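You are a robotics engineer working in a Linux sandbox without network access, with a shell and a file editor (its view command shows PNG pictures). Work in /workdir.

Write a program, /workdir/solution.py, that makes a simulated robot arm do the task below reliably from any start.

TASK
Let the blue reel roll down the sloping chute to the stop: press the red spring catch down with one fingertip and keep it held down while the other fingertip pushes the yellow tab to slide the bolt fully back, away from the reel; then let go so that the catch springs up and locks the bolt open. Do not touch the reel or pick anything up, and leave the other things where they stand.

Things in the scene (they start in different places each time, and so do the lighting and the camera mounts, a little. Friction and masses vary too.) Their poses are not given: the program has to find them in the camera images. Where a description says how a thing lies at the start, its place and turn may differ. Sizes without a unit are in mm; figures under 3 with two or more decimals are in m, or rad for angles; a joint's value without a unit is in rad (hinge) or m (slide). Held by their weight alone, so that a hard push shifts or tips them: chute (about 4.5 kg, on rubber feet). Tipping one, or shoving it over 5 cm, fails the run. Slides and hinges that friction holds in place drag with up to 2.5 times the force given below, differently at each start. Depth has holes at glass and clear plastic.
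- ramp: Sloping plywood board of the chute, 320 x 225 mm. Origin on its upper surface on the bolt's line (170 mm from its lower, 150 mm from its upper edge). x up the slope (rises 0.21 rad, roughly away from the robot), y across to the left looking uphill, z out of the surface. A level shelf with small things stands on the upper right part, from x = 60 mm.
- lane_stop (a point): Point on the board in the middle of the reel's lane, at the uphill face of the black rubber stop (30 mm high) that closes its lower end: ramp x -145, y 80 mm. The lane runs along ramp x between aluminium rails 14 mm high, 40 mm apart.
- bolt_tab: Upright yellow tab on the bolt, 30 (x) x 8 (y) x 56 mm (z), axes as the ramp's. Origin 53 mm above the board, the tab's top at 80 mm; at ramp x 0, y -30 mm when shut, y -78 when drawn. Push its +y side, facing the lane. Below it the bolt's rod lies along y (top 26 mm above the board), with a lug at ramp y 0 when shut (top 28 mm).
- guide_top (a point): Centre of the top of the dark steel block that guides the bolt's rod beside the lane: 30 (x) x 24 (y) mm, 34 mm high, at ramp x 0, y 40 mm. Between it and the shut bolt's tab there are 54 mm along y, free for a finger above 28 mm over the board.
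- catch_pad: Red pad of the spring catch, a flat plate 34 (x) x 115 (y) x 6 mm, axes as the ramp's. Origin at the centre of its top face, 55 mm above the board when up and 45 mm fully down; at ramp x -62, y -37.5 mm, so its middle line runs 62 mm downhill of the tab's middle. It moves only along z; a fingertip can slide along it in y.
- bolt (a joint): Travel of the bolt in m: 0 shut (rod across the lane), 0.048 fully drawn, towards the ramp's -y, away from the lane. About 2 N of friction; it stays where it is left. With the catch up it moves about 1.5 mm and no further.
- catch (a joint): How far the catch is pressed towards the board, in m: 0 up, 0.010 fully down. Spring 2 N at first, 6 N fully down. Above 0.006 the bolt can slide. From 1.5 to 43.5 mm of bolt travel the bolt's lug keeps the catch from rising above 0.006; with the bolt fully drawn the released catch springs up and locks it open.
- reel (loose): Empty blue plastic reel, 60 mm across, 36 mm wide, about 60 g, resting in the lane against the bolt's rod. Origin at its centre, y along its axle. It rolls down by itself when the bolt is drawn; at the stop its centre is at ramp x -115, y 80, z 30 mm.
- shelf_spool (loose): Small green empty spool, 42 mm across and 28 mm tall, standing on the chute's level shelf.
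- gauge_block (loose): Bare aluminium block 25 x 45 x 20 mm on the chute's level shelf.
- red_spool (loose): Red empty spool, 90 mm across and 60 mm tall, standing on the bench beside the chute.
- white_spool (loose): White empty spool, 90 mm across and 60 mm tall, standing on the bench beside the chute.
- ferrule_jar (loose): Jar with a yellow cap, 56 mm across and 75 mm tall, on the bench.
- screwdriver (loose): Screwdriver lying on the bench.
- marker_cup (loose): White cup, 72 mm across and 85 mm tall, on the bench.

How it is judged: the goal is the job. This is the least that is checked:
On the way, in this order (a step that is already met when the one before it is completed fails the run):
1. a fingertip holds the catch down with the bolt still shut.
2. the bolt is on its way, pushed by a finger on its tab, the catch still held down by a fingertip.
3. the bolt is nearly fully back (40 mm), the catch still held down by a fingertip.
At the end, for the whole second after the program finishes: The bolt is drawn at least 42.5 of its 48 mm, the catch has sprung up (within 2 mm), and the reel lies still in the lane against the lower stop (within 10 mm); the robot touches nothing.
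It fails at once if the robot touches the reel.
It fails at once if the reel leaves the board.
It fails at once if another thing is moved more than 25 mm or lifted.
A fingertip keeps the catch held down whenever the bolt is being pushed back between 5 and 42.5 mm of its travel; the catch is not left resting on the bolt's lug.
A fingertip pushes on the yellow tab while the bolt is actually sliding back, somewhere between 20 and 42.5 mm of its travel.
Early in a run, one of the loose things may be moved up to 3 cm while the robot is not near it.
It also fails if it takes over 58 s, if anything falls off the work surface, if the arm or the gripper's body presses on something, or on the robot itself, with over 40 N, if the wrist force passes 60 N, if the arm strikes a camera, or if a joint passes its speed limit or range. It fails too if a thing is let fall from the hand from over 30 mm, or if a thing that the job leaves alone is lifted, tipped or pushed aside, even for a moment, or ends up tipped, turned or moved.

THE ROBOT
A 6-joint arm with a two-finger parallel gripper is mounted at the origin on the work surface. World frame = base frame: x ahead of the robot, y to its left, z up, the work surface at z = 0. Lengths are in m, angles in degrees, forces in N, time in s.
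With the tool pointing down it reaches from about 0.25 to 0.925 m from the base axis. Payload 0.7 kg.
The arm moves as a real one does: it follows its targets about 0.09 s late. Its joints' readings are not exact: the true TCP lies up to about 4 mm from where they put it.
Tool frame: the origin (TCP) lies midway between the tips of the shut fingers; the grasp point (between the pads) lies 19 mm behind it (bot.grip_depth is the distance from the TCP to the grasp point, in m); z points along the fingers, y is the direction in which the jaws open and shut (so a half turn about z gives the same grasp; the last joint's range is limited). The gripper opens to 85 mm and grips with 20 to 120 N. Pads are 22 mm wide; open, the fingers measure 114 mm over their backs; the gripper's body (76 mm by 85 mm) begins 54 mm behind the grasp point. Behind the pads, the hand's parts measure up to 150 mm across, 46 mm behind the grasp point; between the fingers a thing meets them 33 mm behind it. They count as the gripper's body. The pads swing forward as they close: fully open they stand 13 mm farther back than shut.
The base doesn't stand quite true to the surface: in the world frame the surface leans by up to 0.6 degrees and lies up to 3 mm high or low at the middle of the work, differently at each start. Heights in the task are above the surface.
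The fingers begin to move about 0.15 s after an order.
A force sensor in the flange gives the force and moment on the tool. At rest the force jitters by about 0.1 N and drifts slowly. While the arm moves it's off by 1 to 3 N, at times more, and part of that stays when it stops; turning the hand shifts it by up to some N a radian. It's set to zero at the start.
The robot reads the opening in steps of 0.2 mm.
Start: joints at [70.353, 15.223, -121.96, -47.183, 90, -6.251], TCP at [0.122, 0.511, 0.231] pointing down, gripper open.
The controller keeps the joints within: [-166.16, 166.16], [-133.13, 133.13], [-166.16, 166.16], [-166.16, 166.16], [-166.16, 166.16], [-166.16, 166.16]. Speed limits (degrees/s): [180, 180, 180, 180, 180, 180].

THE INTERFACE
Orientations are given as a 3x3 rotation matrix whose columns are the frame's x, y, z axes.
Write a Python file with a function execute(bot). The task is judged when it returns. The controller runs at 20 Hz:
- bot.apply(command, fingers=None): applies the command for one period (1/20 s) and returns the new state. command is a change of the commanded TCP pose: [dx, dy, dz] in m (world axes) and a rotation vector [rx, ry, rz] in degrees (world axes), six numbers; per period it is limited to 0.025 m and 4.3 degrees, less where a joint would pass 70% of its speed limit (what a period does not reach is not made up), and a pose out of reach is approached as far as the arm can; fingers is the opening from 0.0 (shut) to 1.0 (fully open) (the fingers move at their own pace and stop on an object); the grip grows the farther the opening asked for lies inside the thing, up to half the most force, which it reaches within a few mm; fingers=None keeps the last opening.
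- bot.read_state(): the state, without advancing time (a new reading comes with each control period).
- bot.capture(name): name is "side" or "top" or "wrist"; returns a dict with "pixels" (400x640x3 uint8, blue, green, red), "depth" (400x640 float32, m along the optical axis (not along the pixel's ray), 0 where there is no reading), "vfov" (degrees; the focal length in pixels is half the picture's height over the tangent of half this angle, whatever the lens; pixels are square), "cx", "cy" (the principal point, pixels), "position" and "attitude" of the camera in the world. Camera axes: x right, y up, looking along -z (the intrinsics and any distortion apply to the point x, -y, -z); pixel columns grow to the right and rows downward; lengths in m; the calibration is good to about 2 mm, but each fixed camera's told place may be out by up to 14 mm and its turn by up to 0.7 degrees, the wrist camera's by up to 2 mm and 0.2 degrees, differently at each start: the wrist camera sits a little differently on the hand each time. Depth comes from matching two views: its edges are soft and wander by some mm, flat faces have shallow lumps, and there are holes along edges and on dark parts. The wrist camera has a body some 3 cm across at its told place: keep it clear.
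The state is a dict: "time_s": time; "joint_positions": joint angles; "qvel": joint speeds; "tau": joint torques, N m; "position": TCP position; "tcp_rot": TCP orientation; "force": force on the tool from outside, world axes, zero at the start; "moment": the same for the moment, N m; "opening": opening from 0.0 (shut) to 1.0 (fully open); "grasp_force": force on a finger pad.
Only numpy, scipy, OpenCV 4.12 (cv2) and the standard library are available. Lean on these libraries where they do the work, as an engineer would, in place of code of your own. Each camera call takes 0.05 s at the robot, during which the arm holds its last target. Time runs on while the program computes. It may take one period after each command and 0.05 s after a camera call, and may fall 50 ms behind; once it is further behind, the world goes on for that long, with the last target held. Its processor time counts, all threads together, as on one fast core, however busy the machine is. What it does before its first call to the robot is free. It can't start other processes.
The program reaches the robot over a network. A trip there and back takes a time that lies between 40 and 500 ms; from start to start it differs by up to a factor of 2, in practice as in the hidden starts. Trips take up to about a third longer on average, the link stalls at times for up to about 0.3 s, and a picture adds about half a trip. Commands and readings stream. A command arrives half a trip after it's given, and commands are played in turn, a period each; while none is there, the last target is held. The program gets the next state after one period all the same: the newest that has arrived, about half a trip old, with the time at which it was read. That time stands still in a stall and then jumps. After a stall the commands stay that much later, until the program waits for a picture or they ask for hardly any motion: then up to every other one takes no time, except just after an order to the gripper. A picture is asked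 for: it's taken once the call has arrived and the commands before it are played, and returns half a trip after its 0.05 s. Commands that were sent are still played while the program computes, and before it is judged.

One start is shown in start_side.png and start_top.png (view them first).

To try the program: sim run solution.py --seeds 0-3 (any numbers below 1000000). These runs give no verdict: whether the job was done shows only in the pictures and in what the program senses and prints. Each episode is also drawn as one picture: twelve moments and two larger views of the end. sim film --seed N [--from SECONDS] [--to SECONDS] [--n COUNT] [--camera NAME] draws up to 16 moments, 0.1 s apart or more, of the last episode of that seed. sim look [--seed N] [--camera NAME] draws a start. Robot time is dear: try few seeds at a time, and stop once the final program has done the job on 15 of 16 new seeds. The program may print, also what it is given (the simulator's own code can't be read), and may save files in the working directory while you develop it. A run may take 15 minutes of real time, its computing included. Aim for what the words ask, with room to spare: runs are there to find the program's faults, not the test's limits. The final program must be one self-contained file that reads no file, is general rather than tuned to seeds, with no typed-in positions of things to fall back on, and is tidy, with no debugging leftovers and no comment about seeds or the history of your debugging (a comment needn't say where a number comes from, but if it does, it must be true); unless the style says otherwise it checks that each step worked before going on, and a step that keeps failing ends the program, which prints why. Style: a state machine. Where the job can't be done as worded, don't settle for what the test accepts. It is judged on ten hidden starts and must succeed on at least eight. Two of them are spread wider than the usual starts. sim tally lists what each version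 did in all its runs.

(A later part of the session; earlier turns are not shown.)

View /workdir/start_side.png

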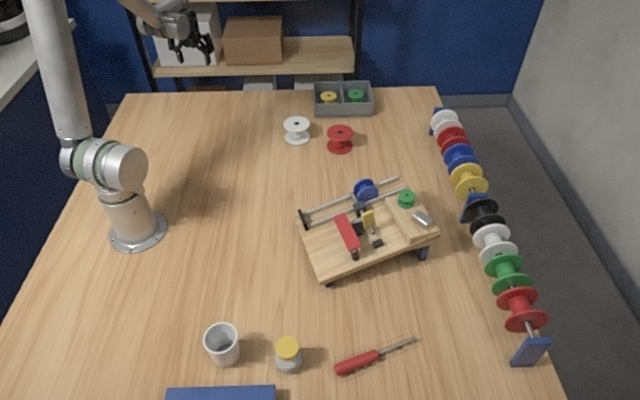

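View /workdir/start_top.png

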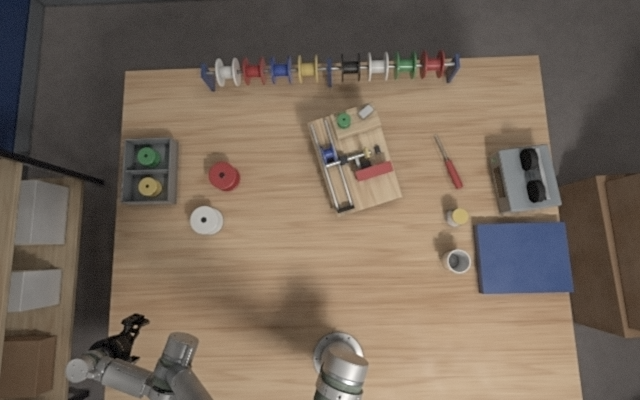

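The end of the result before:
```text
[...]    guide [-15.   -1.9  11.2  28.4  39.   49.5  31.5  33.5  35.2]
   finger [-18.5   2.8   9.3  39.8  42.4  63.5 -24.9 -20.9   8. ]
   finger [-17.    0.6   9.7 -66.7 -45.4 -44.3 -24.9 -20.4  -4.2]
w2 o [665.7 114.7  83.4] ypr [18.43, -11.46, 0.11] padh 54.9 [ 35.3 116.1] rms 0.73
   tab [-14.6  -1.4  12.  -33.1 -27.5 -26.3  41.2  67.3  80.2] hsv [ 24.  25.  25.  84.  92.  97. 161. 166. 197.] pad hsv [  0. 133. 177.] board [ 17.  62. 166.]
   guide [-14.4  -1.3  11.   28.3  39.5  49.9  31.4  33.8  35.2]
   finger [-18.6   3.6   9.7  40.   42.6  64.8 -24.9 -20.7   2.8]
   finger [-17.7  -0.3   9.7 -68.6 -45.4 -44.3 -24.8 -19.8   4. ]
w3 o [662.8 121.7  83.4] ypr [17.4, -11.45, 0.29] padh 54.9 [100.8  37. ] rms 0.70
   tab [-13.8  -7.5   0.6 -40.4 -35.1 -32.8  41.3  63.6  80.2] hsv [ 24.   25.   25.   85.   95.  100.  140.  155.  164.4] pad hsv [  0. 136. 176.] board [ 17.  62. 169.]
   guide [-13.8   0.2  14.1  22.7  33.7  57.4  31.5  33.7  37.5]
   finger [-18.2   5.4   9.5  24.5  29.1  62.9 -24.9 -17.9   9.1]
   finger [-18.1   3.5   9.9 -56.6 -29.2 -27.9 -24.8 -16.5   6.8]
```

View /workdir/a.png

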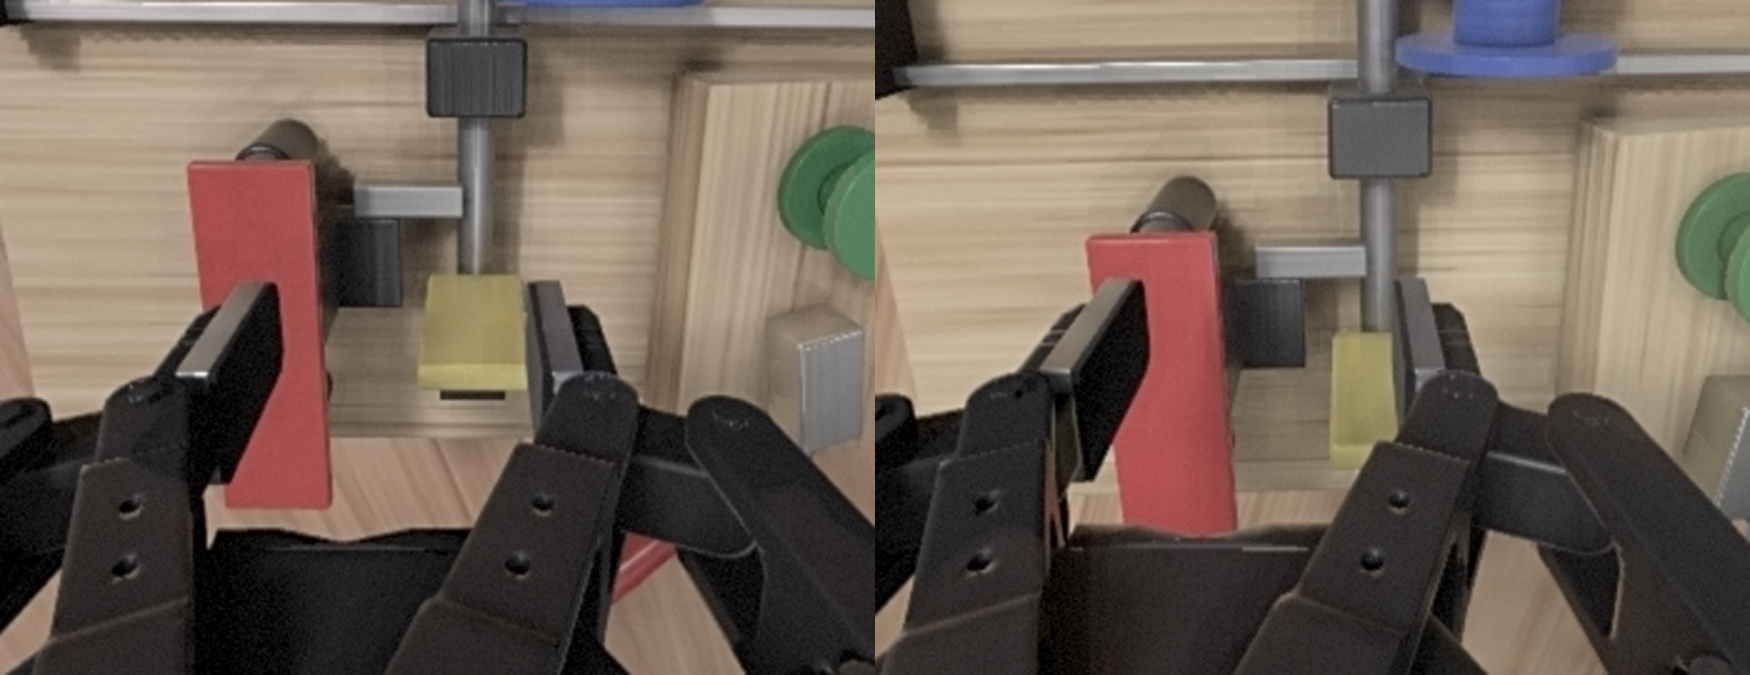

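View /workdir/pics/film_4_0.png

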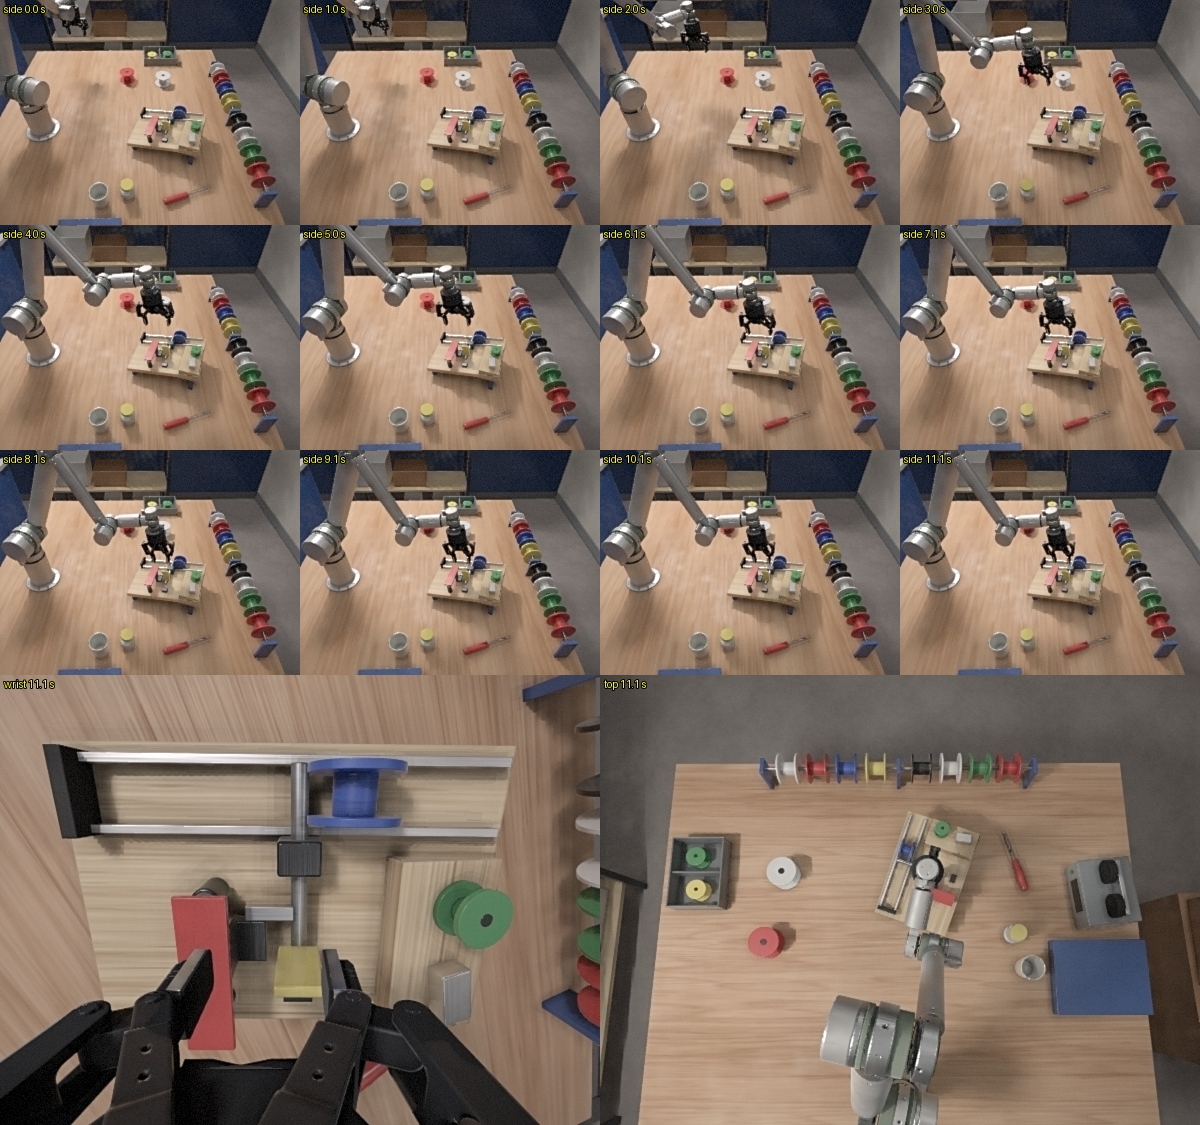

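```bash
cd /workdir; cat > solution.py <<'E'
"""Release the reel: hold the catch down with one finger, draw the bolt with the other.

The jaws are set along the slope, as far apart as the catch and the bolt's tab, so
that one sideways stroke of the hand slides one fingertip along the pressed catch
while the other pushes the tab. Lengths are in m, forces in N.
"""
import cv2
import numpy as np
from scipy.spatial.transform import Rotation

PERIOD = 0.05
TIME_LIMIT = 54.0
MAX_TRIES = 3

# The chute, in the ramp's frame.
SLOPE = 0.21
PAD_CENTRE = np.array([-0.062, -0.0375, 0.055])
PAD_SIZE = np.array([0.034, 0.115])
TAB_FACE_Y = -0.026
BOLT_STROKE = 0.048
REEL_AT_STOP = np.array([-0.115, 0.080])
REEL_RADIUS = 0.030

# The hand.
JAW_GAP = 0.055
FULL_GAP = 0.085
FINGER_THICKNESS = 0.007
FINGER_HALF_WIDTH = 0.011
TIP_SETBACK = 0.0045            # fingertips behind the TCP at JAW_GAP
HAND_TILT = np.radians(5.0)     # lifts the pushing finger's knuckle clear of the tab

# The job.
VIEW_POINT = np.array([-0.031, -0.025, 0.145])
HOVER_Z = 0.095
TAB_CLEARANCE = 0.014
FIRST_PRESS = 0.006
HOLD_DEPTH = 0.009
HOLD_RANGE = (0.008, 0.0098)
BOLT_OPEN = 0.045
STOP_FORCE = 5.0
GUARD_FORCE = 25.0


class StepFailed(Exception):
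    """A step did not work; `retry` names the state from which to try again."""

    def __init__(self, reason, retry=None):
        super().__init__(reason)
        self.retry = retry


# ---------------------------------------------------------------- perception

class Frame:
    """A rigid frame in the world."""

    def __init__(self, origin, axes):
        self.origin, self.axes = origin, axes

    def to_world(self, points):
        return self.origin + np.asarray(points) @ self.axes.T

    def to_local(self, points):
        return (points - self.origin) @ self.axes


class View:
    """A picture as world points with colour masks."""

    def __init__(self, shot):
        depth = shot["depth"]
        rows, cols = depth.shape
        focal = rows / 2 / np.tan(np.radians(shot["vfov"] / 2))
        u, v = np.meshgrid(np.arange(cols), np.arange(rows))
        rays = np.dstack([(u - shot["cx"]) / focal, (shot["cy"] - v) / focal, -np.ones(u.shape)])
        self.eye = np.asarray(shot["position"])
        self.rays = rays @ np.asarray(shot["attitude"]).T
        self.points = self.eye + self.rays * depth[..., None]
        self.valid = depth > 0
        hue, sat, val = cv2.split(cv2.cvtColor(cv2.blur(shot["pixels"], (3, 3)), cv2.COLOR_BGR2HSV))
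        self.red = ((hue < 7) | (hue > 168)) & (sat > 90) & (val > 40)
        self.yellow = (hue > 18) & (hue < 38) & (sat > 55) & (val > 40)
        self.blue = (hue > 100) & (hue < 130) & (sat > 80) & (val > 30)

    def on_plane(self, mask, point, normal):
        """Where the rays of the masked pixels meet a plane."""
        rays = self.rays[mask]
        return self.eye + rays * (((point - self.eye) @ normal) / (rays @ normal))[:, None]

    def in_box(self, frame, mask, low, high):
        """The masked points inside a box of the frame, in that frame's coordinates."""
        points = frame.to_local(self.points[mask & self.valid])
        return points[np.all((points > low) & (points < high), axis=1)]


def eroded(mask, size):
    return cv2.erode(mask.astype(np.uint8), np.ones((size, size), np.uint8)) > 0


def blobs(mask, min_area):
    count, labels, stats, _ = cv2.connectedComponentsWithStats(mask.astype(np.uint8))
    return [labels == i for i in range(1, count) if stats[i, cv2.CC_STAT_AREA] >= min_area]


def fit_plane(points, tolerance):
    """Centre and upward normal of the plane through the points, outliers trimmed."""
    keep = np.ones(len(points), bool)
    for _ in range(5):
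        centre = points[keep].mean(axis=0)
        normal = np.linalg.eigh(np.cov(points[keep].T))[1][:, 0]
        distance = np.abs((points - centre) @ normal)
        keep = distance < max(tolerance, np.median(distance))
    return centre, normal * np.sign(normal[2])


def frame_from_pad(view, mask, point, normal):
    """The ramp's frame if `mask` were the pad lying in the given plane, and the size misfit."""
    across = np.cross(normal, [1.0, 0.0, 0.0])
    across /= np.linalg.norm(across)
    plane = Frame(point, np.column_stack([np.cross(across, normal), across, normal]))
    outline = plane.to_local(view.on_plane(mask, point, normal))[:, :2].astype(np.float32)
    centre, size, angle = cv2.minAreaRect(outline)
    if size[0] > size[1]:
        size, angle = size[::-1], angle + 90
    angle = (angle + 90) % 180 - 90     # uphill points away from the robot
    axes = plane.axes @ Rotation.from_euler("z", angle, degrees=True).as_matrix()
    origin = plane.to_world([*centre, 0.0]) - axes @ PAD_CENTRE
    return Frame(origin, axes), np.abs(size - PAD_SIZE).max()


def find_ramp(view):
    """Rough ramp frame from a fixed camera: a pad-sized red patch over a sloping board."""
    best, best_misfit = None, 0.02
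    for mask in blobs(view.red, 100):
        inner = view.points[eroded(mask, 3) & view.valid]
        if len(inner) < 20:
            continue
        centre = np.median(inner, axis=0)
        if not 0.07 < centre[2] < 0.2:
            continue
        level, misfit = frame_from_pad(view, mask, centre, np.array([0.0, 0.0, 1.0]))
        axes = level.axes @ Rotation.from_euler("y", -SLOPE).as_matrix()
        ramp = Frame(level.to_world(PAD_CENTRE) - axes @ PAD_CENTRE, axes)
        board = view.in_box(ramp, view.valid, [-0.16, -0.09, -0.015], [-0.09, 0.05, 0.015])
        if misfit < best_misfit and len(board) > 200:
            best, best_misfit = ramp, misfit
    return best


def refine_ramp(view, rough):
    """Ramp frame from the wrist camera: the board's plane and the pad's outline."""
    board = view.in_box(rough, view.valid, [-0.15, -0.10, -0.03], [0.04, 0.09, 0.03])[::3]
    if len(board) < 1000:
        return None
    board = board[np.abs(board[:, 2] - np.median(board[:, 2])) < 0.007]
    centre, normal = fit_plane(rough.to_world(board), 0.002)
    if abs(np.arccos(normal[2]) - SLOPE) > 0.04:
        return None
    for mask in blobs(view.red, 1500):
        inner = view.points[eroded(mask, 7) & view.valid]
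        if len(inner) < 500 or abs(np.median((inner - centre) @ normal) - PAD_CENTRE[2]) > 0.008:
            continue
        ramp, misfit = frame_from_pad(view, mask, centre + PAD_CENTRE[2] * normal, normal)
        if misfit < 0.005:
            return ramp
    return None


def catch_depth(view, ramp):
    """How far the catch is pressed, or None if it is not seen."""
    pad = view.in_box(ramp, eroded(view.red, 9), [-0.082, -0.10, 0.035], [-0.042, 0.025, 0.065])
    return PAD_CENTRE[2] - np.median(pad[:, 2]) if len(pad) > 100 else None


def bolt_travel(view, ramp):
    """How far the bolt is drawn, from the face of its tab, or None if it is not seen."""
    face = view.in_box(ramp, eroded(view.yellow, 3), [-0.02, -0.09, 0.04], [0.02, -0.015, 0.072])
    return TAB_FACE_Y - np.median(face[:, 1]) if len(face) > 40 else None


def reel_position(view, ramp):
    """The reel's centre along and across the board, or None if it is not in the lane."""
    reel = view.in_box(ramp, eroded(view.blue, 3), [-0.17, 0.05, 0.01], [0.15, 0.11, 0.07])
    if len(reel) < 100:
        return None
    return np.percentile(reel[:, :2], [2, 98], axis=0).mean(axis=0)


# -------------------------------------------------------------------- motion

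class Arm:
    """Straight-line moves of the commanded TCP pose."""

    def __init__(self, bot):
        self.bot = bot
        self.state = bot.read_state()
        self.position = np.array(self.state["position"])
        self.rotation = Rotation.from_matrix(self.state["tcp_rot"])
        self.opening = None
        self.force_zero = np.zeros(3)

    @property
    def force(self):
        return self.state["force"] - self.force_zero

    def step(self, shift=(0, 0, 0), turn=(0, 0, 0)):
        self.state = self.bot.apply(np.r_[shift, turn], self.opening)
        self.position = self.position + shift
        self.rotation = Rotation.from_rotvec(turn, degrees=True) * self.rotation

    def move(self, position, speed, rotation=None, guarded=True):
        """Move smoothly at the given mean speed, then come to rest."""
        shift, turn = position - self.position, np.zeros(3)
        if rotation is not None:
            turn = (rotation * self.rotation.inv()).as_rotvec(degrees=True)
        duration = max(np.linalg.norm(shift) / speed, np.linalg.norm(turn) / 30.0, 0.25)
        phase = np.linspace(0, np.pi, int(np.ceil(duration / PERIOD)) + 1)
        for share in np.diff(-np.cos(phase) / 2):
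            self.step(shift * share, turn * share)
            if guarded and np.linalg.norm(self.force) > GUARD_FORCE:
                raise StepFailed(f"met {np.linalg.norm(self.force):.0f} N on the way", "retreat")
        self.settle()

    def settle(self):
        """Hold until the delayed readings show the arm at rest at its target."""
        still = 0
        for _ in range(30):
            self.step()
            arrived = np.linalg.norm(self.state["position"] - self.position) < 0.0015
            still = still + 1 if arrived and np.abs(self.state["qvel"]).max() < 0.6 else 0
            if still >= 3:
                return

    def tare(self):
        readings = []
        for _ in range(4):
            self.step()
            readings.append(self.state["force"])
        self.force_zero = np.mean(readings, axis=0)

    def look(self, camera="wrist"):
        return View(self.bot.capture(camera))


# ------------------------------------------------------------- state machine

class Job:
    """Each state does one step, checks it and returns the name of the next state."""

    def __init__(self, bot):
        self.arm = Arm(bot)
        self.ramp = None
        self.travel = 0.0

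    def hand_rotation(self, tilt):
        """Fingers into the board, jaws along the slope, wrist camera on the lane's side."""
        square = Rotation.from_matrix([[0, 1, 0], [1, 0, 0], [0, 0, -1]])
        return Rotation.from_matrix(self.ramp.axes) * Rotation.from_euler("y", -tilt) * square

    def tcp_for_tip(self, y, z):
        """TCP position that puts the downhill fingertip on the pad's middle line at y, z."""
        tip = [0.0, -(JAW_GAP + FINGER_THICKNESS) / 2, -TIP_SETBACK]
        return self.ramp.to_world([PAD_CENTRE[0], y, z]) - self.hand_rotation(HAND_TILT).apply(tip)

    def shift(self, speed, y=0.0, z=0.0, guarded=True):
        self.arm.move(self.arm.position + self.ramp.axes @ [0.0, y, z], speed, guarded=guarded)

    def pushed_travel(self):
        """The bolt's travel if its tab lay against the finger's side."""
        return TAB_FACE_Y + FINGER_HALF_WIDTH - self.ramp.to_local(self.arm.position)[1]

    def locate(self):
        for camera in ("top", "side"):
            self.ramp = find_ramp(self.arm.look(camera))
            if self.ramp is not None:
                return "survey"
        raise StepFailed("the chute is not seen by the fixed cameras", "locate")

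    def survey(self):
        self.arm.opening = 1.0
        self.arm.move(self.ramp.to_world(VIEW_POINT), 0.2, self.hand_rotation(0.0))
        view = self.arm.look()
        ramp = refine_ramp(view, self.ramp)
        if ramp is None:
            raise StepFailed("the wrist camera does not make out the board and the catch", "survey")
        self.ramp = ramp
        self.travel = bolt_travel(view, ramp)
        if self.travel is None:
            raise StepFailed("the bolt's tab is not seen", "survey")
        return "approach"

    def approach(self):
        y = TAB_FACE_Y - self.travel + FINGER_HALF_WIDTH + TAB_CLEARANCE
        self.arm.opening = JAW_GAP / FULL_GAP
        self.arm.move(self.tcp_for_tip(y, HOVER_Z), 0.06, self.hand_rotation(HAND_TILT))
        gap = self.arm.state["opening"] * FULL_GAP
        if abs(gap - JAW_GAP) > 0.003:
            raise StepFailed(f"the jaws stand {gap * 1e3:.0f} mm apart", "approach")
        self.arm.move(self.tcp_for_tip(y, PAD_CENTRE[2] + 0.007), 0.04)
        self.arm.tare()
        return "press"

    def press(self):
        self.shift(0.012, z=-0.007 - FIRST_PRESS)
        for _ in range(4):
            depth = catch_depth(self.arm.look(), self.ramp)
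            if depth is None or depth < 0.001:
                raise StepFailed("the catch does not go down under the fingertip", "retreat")
            print("depth", depth)
            if HOLD_RANGE[0] < depth < HOLD_RANGE[1]:
                return "draw"
            self.shift(0.008, z=depth - HOLD_DEPTH)
        raise StepFailed(f"the catch stays at {depth * 1e3:.1f} mm", "retreat")

    def draw(self):
        self.shift(0.015, y=self.pushed_travel() - (BOLT_STROKE - 0.005))
        for i in range(9):
            view = self.arm.look()
            f = self.arm.force @ self.ramp.axes
            print(self.pushed_travel(), bolt_travel(view, self.ramp), catch_depth(view, self.ramp), f)
            if f[1] > 18:
                break
            self.shift(0.01, y=-0.001)
        return "release"

    def release(self):
        self.shift(0.01, y=0.004, guarded=False)
        self.shift(0.02, z=0.016, guarded=False)
        self.shift(0.06, z=0.035, guarded=False)
        return "verify"

    def verify(self):
        self.arm.opening = 1.0
        self.arm.move(self.ramp.to_world(VIEW_POINT), 0.08, self.hand_rotation(0.0))
        for i in range(2):
            view = self.arm.look()
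            print(bolt_travel(view, self.ramp), catch_depth(view, self.ramp), reel_position(view, self.ramp))
        return "done"

    def retreat(self):
        self.shift(0.04, z=0.05, guarded=False)
        return "done"

    def run(self):
        state = "locate"
        while state != "done":
            print(state, self.arm.state["time_s"])
            try:
                state = getattr(self, state)()
            except StepFailed as failure:
                print(failure)
                return


def execute(bot):
    Job(bot).run()
E
cat > wrap.py <<'E'


import pickle as _pk
_execute = execute
class _Log:
    def __init__(s,b): s.b=b; s.log=[]; s.shots=[]; s.grip_depth=b.grip_depth
    def read_state(s): return s.b.read_state()
    def apply(s,c,f=None):
        st=s.b.apply(c,f); s.log.append((np.array(c),st)); return st
    def capture(s,n):
        r=s.b.capture(n); s.shots.append((n,len(s.log),r)); return r
def execute(bot):
    L=_Log(bot); j=Job(L)
    try: j.run()
    finally:
        tag='%.4f'%L.shots[0][2]['position'][0]; print('tag',tag)
        _pk.dump(dict(log=L.log,shots=L.shots,ramp=(j.ramp.origin,j.ramp.axes)),open('data/r_%s.pkl'%tag,'wb'))
E
cat > off.py <<'E'
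import pickle,glob,time
from solution import *
for f in sorted(glob.glob('data/q_*')):
    d=pickle.load(open(f,'rb')); t=time.time(); r=find_ramp(View(d['top'])); print(r.origin,time.time()-t)
    for k in('w1','w2'):
        t=time.time();v=View(d[k]); q=refine_ramp(v,r); print(q.origin,bolt_travel(v,q),catch_depth(v,q),reel_position(v,q),time.time()-t)
for f in sorted(glob.glob('data/p_*')):
    d=pickle.load(open(f,'rb')); print([getattr(find_ramp(View(d[c])),'origin',None) for c in('top','side')])
E
python3 off.py && cat solution.py wrap.py > dev.py && sim run dev.py --seeds 0
```

```text
[ 0.62323348 -0.0904748   0.09318921] 0.08211946487426758
[ 0.61126713 -0.08789648  0.08778259] 0.0002436423983824057 0.00020853932482305798 [0.0292515 0.0802801] 0.02884078025817871
[ 0.6115562  -0.08699335  0.08785588] 0.001218028440755671 0.00018641962477978363 [0.02933253 0.07938409] 0.024773836135864258
[0.66416999 0.13018278 0.07661298] 0.04510855674743652
[0.66593832 0.11456593 0.08340852] 0.00108248254369675 0.00010404037224095997 [0.02940653 0.07848103] 0.022788047790527344
[0.66576975 0.11448088 0.08345396] 0.001094651000112138 0.00013961391904002834 [0.02910343 0.0784045 ] 0.02619314193725586
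[array([ 0.62323348, -0.0904748 ,  0.09318921]), None]
[array([0.66416999, 0.13018278, 0.07661298]), array([0.67456861, 0.115426  , 0.06711835])]
seed 0: ran (45.07 s, 0.05 s of it while the program computed)
  peaks (forces smoothed over 0.04 s; joint_speed as a share of its limit): {'wrist_N': 21.2, 'joint_speed': 0.25}
  printed:
    locate 0.0
    survey 0.0
    approach 4.4667
    press 8.35
    depth 0.004849612593029837
    depth 0.008989156565531911
    draw 11.1333
    0.043000000000000246 0.041890995506382936 0.009336965259063357 [-0.35329993  9.52033612  8.43004816]
    0.04400000000000029 0.04282756824462319 0.009367621242092485 [-0.75385695  9.87106535  8.46933402]
    0.04500000000000031 0.0438903323937183 0.009408752808851818 [-0.20739733  9.77363394  8.49838227]
    0.046000000000000325 0.04484845812157724 0.00943647176423864 [-0.33548639 10.12961331  8.81064646]
    0.04700000000000034 0.045838489618190814 0.009449224145555983 [0.37623162 9.55101683 8.41377121]
    0.04800000000000036 0.046900349602329985 0.009452778004859802 [5.08743367e-03 9.42081262e+00 8.09720666e+00]
    0.04900000000000038 0.047897353594707814 0.009485049883883934 [0.91082654 9.57764126 8.11920524]
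    0.050000000000000405 0.04878855345603107 0.0094964648898812 [ 0.62198272 10.61435412  8.83053467]
    0.05100000000000042 0.04874898677608007 0.009496726898257674 [ 1.04440765 12.80050285  9.27169328]
    release 36.0833
    verify 41.4917
    0.04902135663810221 0.00017314438587332642 [-0.11521602  0.07918433]
    0.048689494244053624 0.00014978369551346682 [-0.1158875   0.07908408]
    tag 0.3296
seed 0 drawn, picture: /workdir/pics/film_5_0.png
1 run
```

View /workdir/pics/film_5_0.png

```bash
cd /workdir; cat > an.py <<'E'
import pickle,sys,numpy as np,cv2
np.set_printoptions(precision=2,suppress=True,linewidth=170)
d=pickle.load(open('data/r_%s.pkl'%sys.argv[1],'rb'));o,R=d['ramp']
t0,t1,k=float(sys.argv[2]),float(sys.argv[3]),int(sys.argv[4])
p=d['log'][0][1]['position'].copy()
for i,(c,s) in enumerate(d['log']):
    p=p+c[:3]
    if t0<s['time_s']<t1 and i%k==0: print(i,'%.2f'%s['time_s'],(p-o)@R*1e3,(s['position']-o)@R*1e3,s['force']@R,'%.1f %.1f qv %.2f'%(s['opening']*85,s['grasp_force'],abs(s['qvel']).max()))
I=[s[2]['pixels'] for s in d['shots'][1:]]
I=[I[j] for j in (1,2,3,-3)] if len(I)>4 else I
cv2.imwrite('a.png',np.vstack([np.hstack(I[:2]),np.hstack(I[2:4])]))
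E
python3 an.py 0.3296 7 22 3; python3 an.py 0.3296 30 42 4
```

View /workdir/a.png

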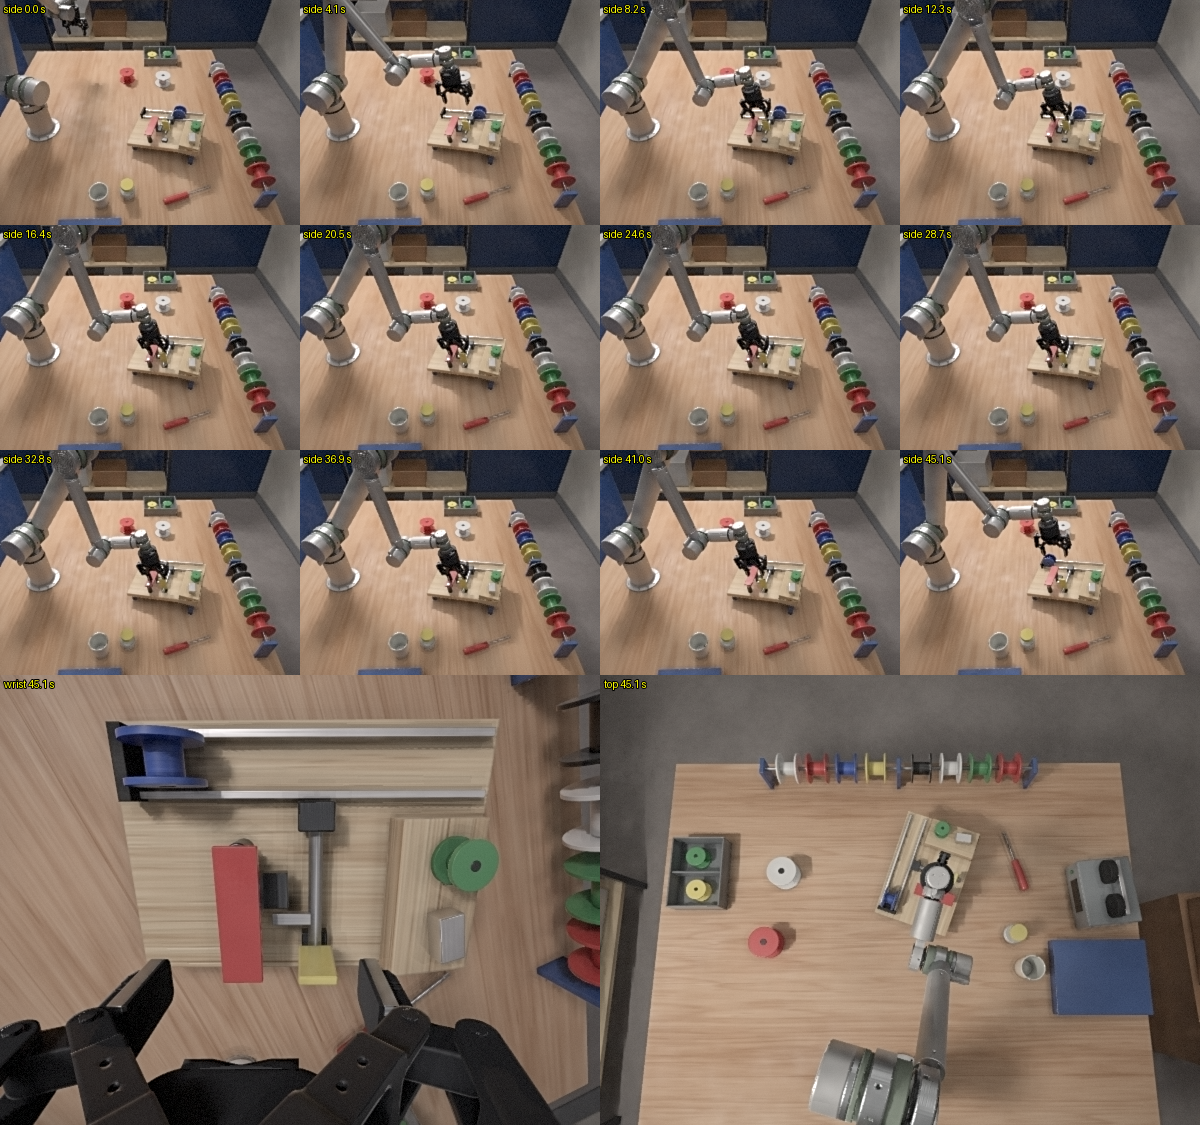

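```text
126 7.05 [-30.73  -1.26  66.77] [-30.16  -0.73  85.82] [ 0.81 -0.53  0.8 ] 55.0 0.0 qv 9.19
129 7.20 [-30.73  -1.26  61.33] [-30.74  -0.63  76.18] [ 0.29  0.89 -0.05] 55.0 0.0 qv 10.09
132 7.35 [-30.73  -1.26  60.22] [-31.52  -0.55  67.1 ] [1.41 0.37 0.45] 55.0 0.0 qv 8.21
135 7.50 [-30.73  -1.26  60.22] [-32.15  -0.51  61.19] [0.97 0.62 0.22] 55.0 0.0 qv 3.89
138 7.65 [-30.73  -1.26  60.22] [-32.2   -0.5   59.94] [ 0.98  0.67 -0.  ] 55.0 0.0 qv 0.33
141 7.80 [-30.73  -1.26  60.22] [-32.17  -0.49  59.96] [ 1.06  1.26 -0.34] 55.0 0.0 qv 0.16
144 7.95 [-30.73  -1.26  60.22] [-32.16  -0.49  59.97] [ 0.63  1.13 -0.33] 55.0 0.0 qv 0.41
147 8.10 [-30.73  -1.26  60.22] [-31.33  -0.4   60.28] [1.09 1.44 0.08] 55.0 0.0 qv 0.19
150 8.25 [-30.73  -1.26  60.22] [-31.07  -0.37  60.38] [0.84 0.35 0.3 ] 55.0 0.0 qv 0.18
153 8.40 [-30.73  -1.26  60.15] [-30.95  -0.36  60.42] [0.61 0.2  0.16] 55.0 0.0 qv 0.14
156 8.55 [-30.73  -1.26  59.19] [-30.9   -0.36  60.44] [0.38 0.41 0.09] 55.0 0.0 qv 0.07
159 8.70 [-30.73  -1.26  57.23] [-30.87  -0.35  60.46] [0.69 0.47 0.11] 55.0 0.0 qv 0.13
162 8.85 [-30.73  -1.26  54.64] [-30.26  -0.49  60.84] [ 0.13  0.54 -0.1 ] 55.0 0.0 qv 1.71
165 9.00 [-30.73  -1.26  51.89] [-30.19  -0.92  58.84] [ 0.43 -0.59  0.56] 55.0 0.0 qv 3.00
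168 9.15 [-30.73  -1.26  49.46] [-30.46  -1.05  55.63] [0.83 0.47 0.13] 55.0 0.0 qv 3.36
171 9.30 [-30.73  -1.26  47.81] [-30.57  -1.03  52.59] [ 0.56 -0.25  1.08] 55.0 0.5 qv 3.03
174 9.45 [-30.73  -1.26  47.22] [-30.54  -1.03  50.2 ] [-0.37 -0.24  2.11] 55.0 1.1 qv 2.29
177 9.60 [-30.73  -1.26  47.22] [-30.53  -1.01  48.5 ] [ 0.18 -0.93  3.17] 55.0 1.4 qv 1.35
180 9.75 [-30.73  -1.26  47.22] [-30.53  -1.01  47.82] [-0.23 -1.6   2.96] 55.0 1.5 qv 0.35
183 10.28 [-30.73  -1.26  46.89] [-30.53  -1.    47.81] [ 0.12 -1.15  3.04] 55.0 1.5 qv 0.13
186 10.43 [-30.73  -1.26  45.44] [-30.54  -1.    47.81] [ 0.05 -1.74  2.94] 55.0 1.5 qv 0.18
189 10.58 [-30.73  -1.26  43.78] [-30.56  -0.99  47.6 ] [ 0.38 -1.41  3.48] 55.0 1.6 qv 1.12
192 10.73 [-30.73  -1.26  43.07] [-30.54  -0.97  46.15] [-0.07 -1.47  3.88] 55.0 1.9 qv 2.03
195 10.88 [-30.73  -1.26  43.07] [-30.54  -0.96  44.42] [-0.4  -1.28  5.33] 55.0 2.2 qv 1.57
198 11.03 [-30.73  -1.26  43.07] [-30.54  -0.95  43.6 ] [-0.19 -1.5   4.37] 55.0 2.3 qv 0.31
201 11.57 [-30.73  -1.29  43.07] [-30.54  -0.94  43.59] [-0.32 -1.33  4.36] 55.0 2.3 qv 0.14
204 11.72 [-30.73  -1.65  43.07] [-30.54  -0.94  43.59] [-0.48 -1.68  4.3 ] 55.0 2.3 qv 0.51
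207 11.87 [-30.73  -2.44  43.07] [-30.54  -0.93  43.59] [-0.38 -2.    4.54] 55.0 2.3 qv 0.12
210 12.02 [-30.73  -3.65  43.07] [-30.5   -1.07  43.56] [-0.81  0.13  3.84] 55.0 2.3 qv 0.53
213 12.17 [-30.73  -5.26  43.07] [-30.45  -1.23  43.53] [-1.75  3.39  4.02] 55.0 2.4 qv 0.58
216 12.32 [-30.73  -7.24  43.07] [-30.17  -1.85  43.63] [-2.17  5.82  4.13] 55.0 2.3 qv 0.91
219 12.47 [-30.73  -9.57  43.07] [-29.62  -3.26  43.79] [-1.79  6.02  4.55] 55.0 2.3 qv 1.23
222 12.62 [-30.73 -12.21  43.07] [-28.98  -5.17  43.94] [-1.2   5.65  4.63] 55.0 2.3 qv 2.19
225 12.77 [-30.73 -15.11  43.07] [-28.25  -7.44  44.09] [-1.18  5.81  4.35] 55.0 2.3 qv 1.87
228 12.92 [-30.73 -18.24  43.07] [-27.58 -10.02  44.25] [-0.24  4.76  3.92] 55.0 2.2 qv 2.03
231 13.07 [-30.73 -21.54  43.07] [-27.4  -12.92  44.24] [1.09 6.3  4.34] 55.0 2.2 qv 2.10
234 13.22 [-30.73 -24.96  43.07] [-27.4  -14.9   44.23] [0.64 9.48 4.43] 55.0 4.3 qv 2.02
237 13.37 [-30.73 -28.46  43.07] [-27.38 -17.96  44.19] [-0.34  9.89  5.7 ] 55.0 4.4 qv 2.45
240 13.52 [-30.73 -31.97  43.07] [-27.34 -21.36  44.15] [-1.43 10.63  7.59] 55.0 4.4 qv 2.50
243 13.67 [-30.73 -35.45  43.07] [-27.3  -24.85  44.1 ] [-0.94  9.86  8.28] 55.0 4.4 qv 3.64
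246 13.82 [-30.73 -38.84  43.07] [-27.26 -28.38  44.02] [-0.99  9.27  8.74] 55.0 4.4 qv 2.63
249 13.97 [-30.73 -42.09  43.07] [-27.21 -31.89  43.94] [-1.89  9.54 10.08] 55.0 4.4 qv 2.47
252 14.12 [-30.73 -45.15  43.07] [-27.17 -35.31  43.85] [-0.28  9.78  9.33] 55.0 4.4 qv 3.63
255 14.27 [-30.73 -47.97  43.07] [-27.14 -38.59  43.77] [-0.74  9.22  9.03] 55.0 4.4 qv 3.29
258 14.42 [-30.73 -50.5   43.07] [-27.11 -41.69  43.7 ] [ 0.28 10.01  9.28] 55.0 4.4 qv 2.40
261 14.57 [-30.73 -52.72  43.07] [-27.09 -44.55  43.63] [-0.03  9.2   9.43] 55.0 4.5 qv 2.05
264 14.72 [-30.73 -54.58  43.07] [-27.07 -47.12  43.56] [-0.01  9.77  9.02] 55.0 4.5 qv 1.77
267 14.87 [-30.73 -56.06  43.07] [-27.06 -49.37  43.51] [0.04 9.44 8.83] 55.0 4.5 qv 1.55
270 15.02 [-30.73 -57.13  43.07] [-27.05 -51.28  43.46] [-0.03  9.56  8.87] 55.0 4.5 qv 1.35
273 15.17 [-30.73 -57.78  43.07] [-27.05 -52.8   43.43] [-0.42  9.38  9.46] 55.0 4.4 qv 0.97
276 15.32 [-30.73 -58.    43.07] [-27.05 -53.91  43.4 ] [0.75 9.39 9.19] 55.0 4.4 qv 0.79
279 15.47 [-30.73 -58.    43.07] [-27.05 -54.6   43.37] [0.51 9.76 8.73] 55.0 4.4 qv 0.18
282 15.62 [-30.73 -58.    43.07] [-27.03 -54.8   43.35] [0.57 9.67 8.97] 55.0 4.4 qv 0.18
285 15.77 [-30.73 -58.    43.07] [-27.03 -54.8   43.36] [0.51 9.63 8.95] 55.0 4.4 qv 0.10
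288 15.92 [-30.73 -58.    43.07] [-27.03 -54.8   43.36] [0.31 9.62 8.75] 55.0 4.4 qv 0.21
291 16.07 [-30.73 -58.    43.07] [-27.03 -54.8   43.35] [0.53 9.68 8.41] 55.0 4.4 qv 0.14
294 16.22 [-30.73 -58.    43.07] [-27.03 -54.8   43.36] [0.31 9.83 8.91] 55.0 4.4 qv 0.16
297 16.37 [-30.73 -58.    43.07] [-27.03 -54.8   43.35] [0.47 9.83 8.86] 55.0 4.4 qv 0.16
300 16.52 [-30.73 -58.    43.07] [-27.03 -54.8   43.36] [0.2  9.91 9.07] 55.0 4.4 qv 0.06
303 16.67 [-30.73 -58.    43.07] [-27.03 -54.8   43.35] [0.38 9.88 8.77] 55.0 4.4 qv 0.15
306 16.82 [-30.73 -58.    43.07] [-27.03 -54.8   43.36] [0.44 9.99 8.59] 55.0 4.4 qv 0.15
309 17.35 [-30.73 -58.66  43.07] [-27.03 -54.8   43.36] [0.43 9.85 8.54] 55.0 4.4 qv 0.16
312 17.50 [-30.73 -59.    43.07] [-27.03 -54.8   43.35] [0.2  9.62 8.78] 55.0 4.4 qv 0.18
315 17.65 [-30.73 -59.    43.07] [-27.04 -55.37  43.35] [0.32 9.67 7.73] 55.0 4.5 qv 0.82
318 17.80 [-30.73 -59.    43.07] [-27.04 -55.83  43.34] [-0.11 10.68  8.79] 55.0 4.4 qv 0.18
321 17.95 [-30.73 -59.    43.07] [-27.04 -55.83  43.34] [-0.13 10.37  8.68] 55.0 4.4 qv 0.18
324 18.10 [-30.73 -59.    43.07] [-27.04 -55.83  43.34] [ 0.21 10.24  8.59] 55.0 4.4 qv 0.11
327 18.25 [-30.73 -59.    43.07] [-27.04 -55.83  43.34] [-0.02 10.21  9.  ] 55.0 4.4 qv 0.08
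330 18.40 [-30.73 -59.    43.07] [-27.04 -55.83  43.34] [ 0.22 10.37  8.6 ] 55.0 4.4 qv 0.16
333 18.55 [-30.73 -59.    43.07] [-27.05 -55.83  43.34] [ 0.13 10.46  8.72] 55.0 4.4 qv 0.08
336 18.70 [-30.73 -59.    43.07] [-27.04 -55.83  43.34] [ 0.22 10.31  8.65] 55.0 4.4 qv 0.12
339 18.85 [-30.73 -59.    43.07] [-27.04 -55.83  43.34] [ 0.17 10.16  8.85] 55.0 4.4 qv 0.08
342 19.38 [-30.73 -59.1   43.07] [-27.04 -55.83  43.34] [-0.11 10.56  9.05] 55.0 4.4 qv 0.14
345 19.53 [-30.73 -59.91  43.07] [-27.04 -55.83  43.34] [-0.04 10.31  8.63] 55.0 4.4 qv 0.07
348 19.68 [-30.73 -60.    43.07] [-27.05 -55.85  43.34] [-0.2   9.83  8.79] 55.0 4.4 qv 0.54
351 19.83 [-30.73 -60.    43.07] [-27.04 -56.63  43.32] [0.33 9.68 8.53] 55.0 4.4 qv 0.60
354 19.98 [-30.73 -60.    43.07] [-27.04 -56.8   43.32] [ 0.33 10.14  8.76] 55.0 4.4 qv 0.17
357 20.13 [-30.73 -60.    43.07] [-27.04 -56.8   43.32] [ 0.4  10.38  8.97] 55.0 4.4 qv 0.16
360 20.28 [-30.73 -60.    43.07] [-27.04 -56.8   43.32] [ 0.37 10.11  8.93] 55.0 4.4 qv 0.21
363 20.43 [-30.73 -60.    43.07] [-27.04 -56.8   43.32] [ 0.81 10.29  8.73] 55.0 4.4 qv 0.08
366 20.58 [-30.73 -60.    43.07] [-27.04 -56.8   43.32] [ 0.48 10.58  8.86] 55.0 4.4 qv 0.14
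369 20.73 [-30.73 -60.    43.07] [-27.04 -56.8   43.32] [ 0.46 10.69  8.83] 55.0 4.4 qv 0.08
372 20.88 [-30.73 -60.    43.07] [-27.04 -56.8   43.32] [ 0.59 10.28  8.95] 55.0 4.4 qv 0.14
375 21.03 [-30.73 -60.    43.07] [-27.04 -56.8   43.32] [ 0.67 10.48  8.77] 55.0 4.4 qv 0.15
378 21.57 [-30.73 -60.35  43.07] [-27.04 -56.8   43.32] [ 0.75 10.8   8.72] 55.0 4.4 qv 0.11
381 21.71 [-30.73 -61.    43.07] [-27.04 -56.8   43.32] [ 0.52 10.55  8.59] 55.0 4.4 qv 0.15
384 21.87 [-30.73 -61.    43.07] [-27.02 -57.05  43.31] [0.42 9.95 9.72] 55.0 4.3 qv 0.76
520 30.15 [-30.73 -64.91  43.07] [-27.03 -60.87  43.22] [1.55 9.93 8.55] 55.0 4.4 qv 0.26
524 30.44 [-30.73 -65.    43.07] [-27.03 -60.89  43.22] [1.74 9.49 8.82] 55.0 4.4 qv 0.09
528 30.64 [-30.73 -65.    43.07] [-27.   -61.48  43.2 ] [0.75 9.94 8.95] 55.0 4.4 qv 0.74
532 30.84 [-30.73 -65.    43.07] [-27.03 -61.68  43.2 ] [ 1.57 11.21  8.99] 55.0 4.9 qv 0.11
536 31.04 [-30.73 -65.    43.07] [-27.03 -61.68  43.2 ] [ 1.56 11.02  8.91] 55.0 4.9 qv 0.24
540 31.24 [-30.73 -65.    43.07] [-27.03 -61.68  43.2 ] [ 1.53 11.27  8.86] 55.0 4.9 qv 0.22
544 31.44 [-30.73 -65.    43.07] [-27.03 -61.68  43.2 ] [ 1.7  11.14  9.09] 55.0 4.9 qv 0.12
548 31.64 [-30.73 -65.    43.07] [-27.03 -61.68  43.2 ] [ 1.42 11.02  8.81] 55.0 4.9 qv 0.12
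552 32.26 [-30.73 -65.1   43.07] [-27.03 -61.68  43.2 ] [ 1.6  11.16  9.08] 55.0 4.9 qv 0.11
556 32.46 [-30.73 -66.    43.07] [-27.03 -61.68  43.2 ] [ 1.57 11.18  9.11] 55.0 4.9 qv 0.17
560 32.66 [-30.73 -66.    43.07] [-27.01 -61.75  43.2 ] [ 1.01 12.61  9.43] 55.0 5.8 qv 0.83
564 32.86 [-30.73 -66.    43.07] [-27.05 -61.79  43.21] [ 1.58 13.55  9.45] 55.0 6.3 qv 0.21
568 33.06 [-30.73 -66.    43.07] [-27.05 -61.79  43.21] [ 1.44 13.2   9.41] 55.0 6.3 qv 0.15
572 33.26 [-30.73 -66.    43.07] [-27.05 -61.79  43.21] [ 1.73 13.31  9.46] 55.0 6.3 qv 0.20
576 33.46 [-30.73 -66.    43.07] [-27.05 -61.79  43.21] [ 1.63 13.62  9.56] 55.0 6.3 qv 0.09
580 33.66 [-30.73 -66.    43.07] [-27.05 -61.79  43.21] [ 1.45 13.19  9.32] 55.0 6.3 qv 0.16
584 33.86 [-30.73 -66.    43.07] [-27.05 -61.79  43.21] [ 1.59 13.22  9.44] 55.0 6.3 qv 0.14
588 34.44 [-30.73 -66.35  43.07] [-27.05 -61.79  43.21] [ 1.83 13.28  9.39] 55.0 6.3 qv 0.12
592 34.64 [-30.73 -67.    43.07] [-27.05 -61.79  43.21] [ 1.83 13.17  9.35] 55.0 6.3 qv 0.05
596 34.84 [-30.73 -67.    43.07] [-27.03 -61.87  43.2 ] [ 1.   15.93  9.69] 55.0 7.4 qv 0.49
600 35.03 [-30.73 -67.    43.07] [-27.06 -61.87  43.21] [ 1.96 16.02  8.76] 55.0 7.4 qv 0.28
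604 35.24 [-30.73 -67.    43.07] [-27.06 -61.87  43.21] [ 2.24 15.83  8.95] 55.0 7.4 qv 0.12
608 35.44 [-30.73 -67.    43.07] [-27.06 -61.87  43.21] [ 2.13 15.84  8.82] 55.0 7.4 qv 0.18
612 35.64 [-30.73 -67.    43.07] [-27.06 -61.87  43.21] [ 2.53 15.96  8.93] 55.0 7.4 qv 0.16
616 35.84 [-30.73 -67.    43.07] [-27.06 -61.87  43.21] [ 2.19 15.95  8.88] 55.0 7.4 qv 0.15
620 36.04 [-30.73 -67.    43.07] [-27.06 -61.87  43.21] [ 2.02 15.89  8.92] 55.0 7.4 qv 0.15
624 36.24 [-30.73 -66.    43.07] [-27.06 -61.87  43.21] [ 2.16 15.71  9.04] 55.0 7.4 qv 0.22
628 36.44 [-30.73 -63.47  43.07] [-27.06 -61.87  43.21] [ 2.16 16.    8.83] 55.0 7.4 qv 0.08
632 36.64 [-30.73 -63.    43.07] [-27.06 -61.86  43.21] [ 2.16 15.98  8.24] 55.0 8.0 qv 1.08
636 36.84 [-30.73 -63.    43.07] [-27.06 -61.85  43.21] [ 2.3  16.37  8.37] 55.0 9.3 qv 0.22
640 37.04 [-30.73 -63.    43.07] [-27.06 -61.85  43.21] [ 2.42 16.57  8.28] 55.0 9.4 qv 0.12
644 37.24 [-30.73 -63.    43.07] [-27.06 -61.85  43.21] [ 2.18 16.62  8.28] 55.0 9.4 qv 0.08
648 37.44 [-30.73 -63.    43.07] [-27.06 -61.85  43.21] [ 2.31 16.63  8.52] 55.0 9.4 qv 0.11
652 37.64 [-30.73 -63.    43.07] [-27.06 -61.85  43.21] [ 2.57 16.52  8.39] 55.0 9.4 qv 0.18
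656 37.84 [-30.73 -63.    43.07] [-27.06 -61.85  43.21] [ 2.62 16.71  8.59] 55.0 9.4 qv 0.10
660 38.04 [-30.73 -63.    43.07] [-27.06 -61.85  43.21] [ 2.33 16.66  8.61] 55.0 9.4 qv 0.12
664 38.24 [-30.73 -63.    45.41] [-27.06 -61.85  43.21] [ 2.63 16.38  8.61] 55.0 9.4 qv 0.24
668 38.44 [-30.73 -63.    51.07] [-27.06 -61.84  43.3 ] [ 2.88 16.75  4.04] 55.0 9.6 qv 0.84
672 38.64 [-30.73 -63.    56.72] [-28.28 -61.88  44.68] [  8.1   15.63 -12.  ] 55.0 9.1 qv 5.64
676 38.84 [-30.73 -63.    59.07] [-30.6  -61.89  49.1 ] [  2.88  13.26 -12.55] 55.0 7.7 qv 4.87
680 39.04 [-30.73 -63.    59.07] [-31.8  -61.91  52.83] [  0.67  13.67 -14.78] 55.0 6.3 qv 2.33
684 39.24 [-30.73 -63.    59.07] [-32.06 -61.91  53.4 ] [  1.11  13.77 -14.59] 55.0 6.2 qv 0.23
688 39.44 [-30.73 -63.    59.07] [-32.06 -61.91  53.4 ] [  1.05  13.82 -14.99] 55.0 6.2 qv 0.16
692 39.64 [-30.73 -63.    59.07] [-32.06 -61.91  53.4 ] [  1.    14.1  -14.93] 55.0 6.2 qv 0.12
696 39.84 [-30.73 -63.    59.07] [-32.06 -61.91  53.4 ] [  0.87  13.95 -14.83] 55.0 6.2 qv 0.13
700 40.04 [-30.73 -63.    59.07] [-32.07 -61.91  53.4 ] [  0.85  13.83 -14.64] 55.0 6.2 qv 0.09
704 40.24 [-30.73 -63.    59.07] [-32.06 -61.91  53.4 ] [  0.89  13.97 -14.8 ] 55.0 6.2 qv 0.23
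708 40.44 [-30.73 -63.    61.41] [-32.06 -61.91  53.4 ] [  0.9   13.55 -14.89] 55.0 6.2 qv 0.20
712 40.64 [-30.73 -63.    76.57] [-32.08 -61.91  53.41] [  1.2   13.92 -14.85] 55.0 6.2 qv 1.12
716 40.84 [-30.73 -63.    91.72] [-32.96 -61.99  60.4 ] [ -1.77  11.37 -12.72] 55.0 5.6 qv 12.62
720 41.04 [-30.73 -63.    94.07] [-29.73 -63.67  81.55] [ 0.34 -0.16  0.15] 55.0 0.0 qv 16.21
724 41.24 [-30.73 -63.    94.07] [-28.64 -63.77  94.71] [ 0.96  0.37 -0.28] 55.0 0.0 qv 2.50
728 41.44 [-30.73 -63.    94.07] [-30.03 -63.84  94.44] [ 0.67  0.83 -0.77] 55.0 0.0 qv 0.44
732 41.64 [-30.75 -59.8   98.36] [-30.43 -63.88  94.25] [ 0.44  0.64 -0.48] 55.0 0.0 qv 0.24
736 41.84 [-30.84 -47.71 114.57] [-31.14 -63.19  94.49] [ 0.29 -0.69 -0.82] 55.0 0.0 qv 7.32
```

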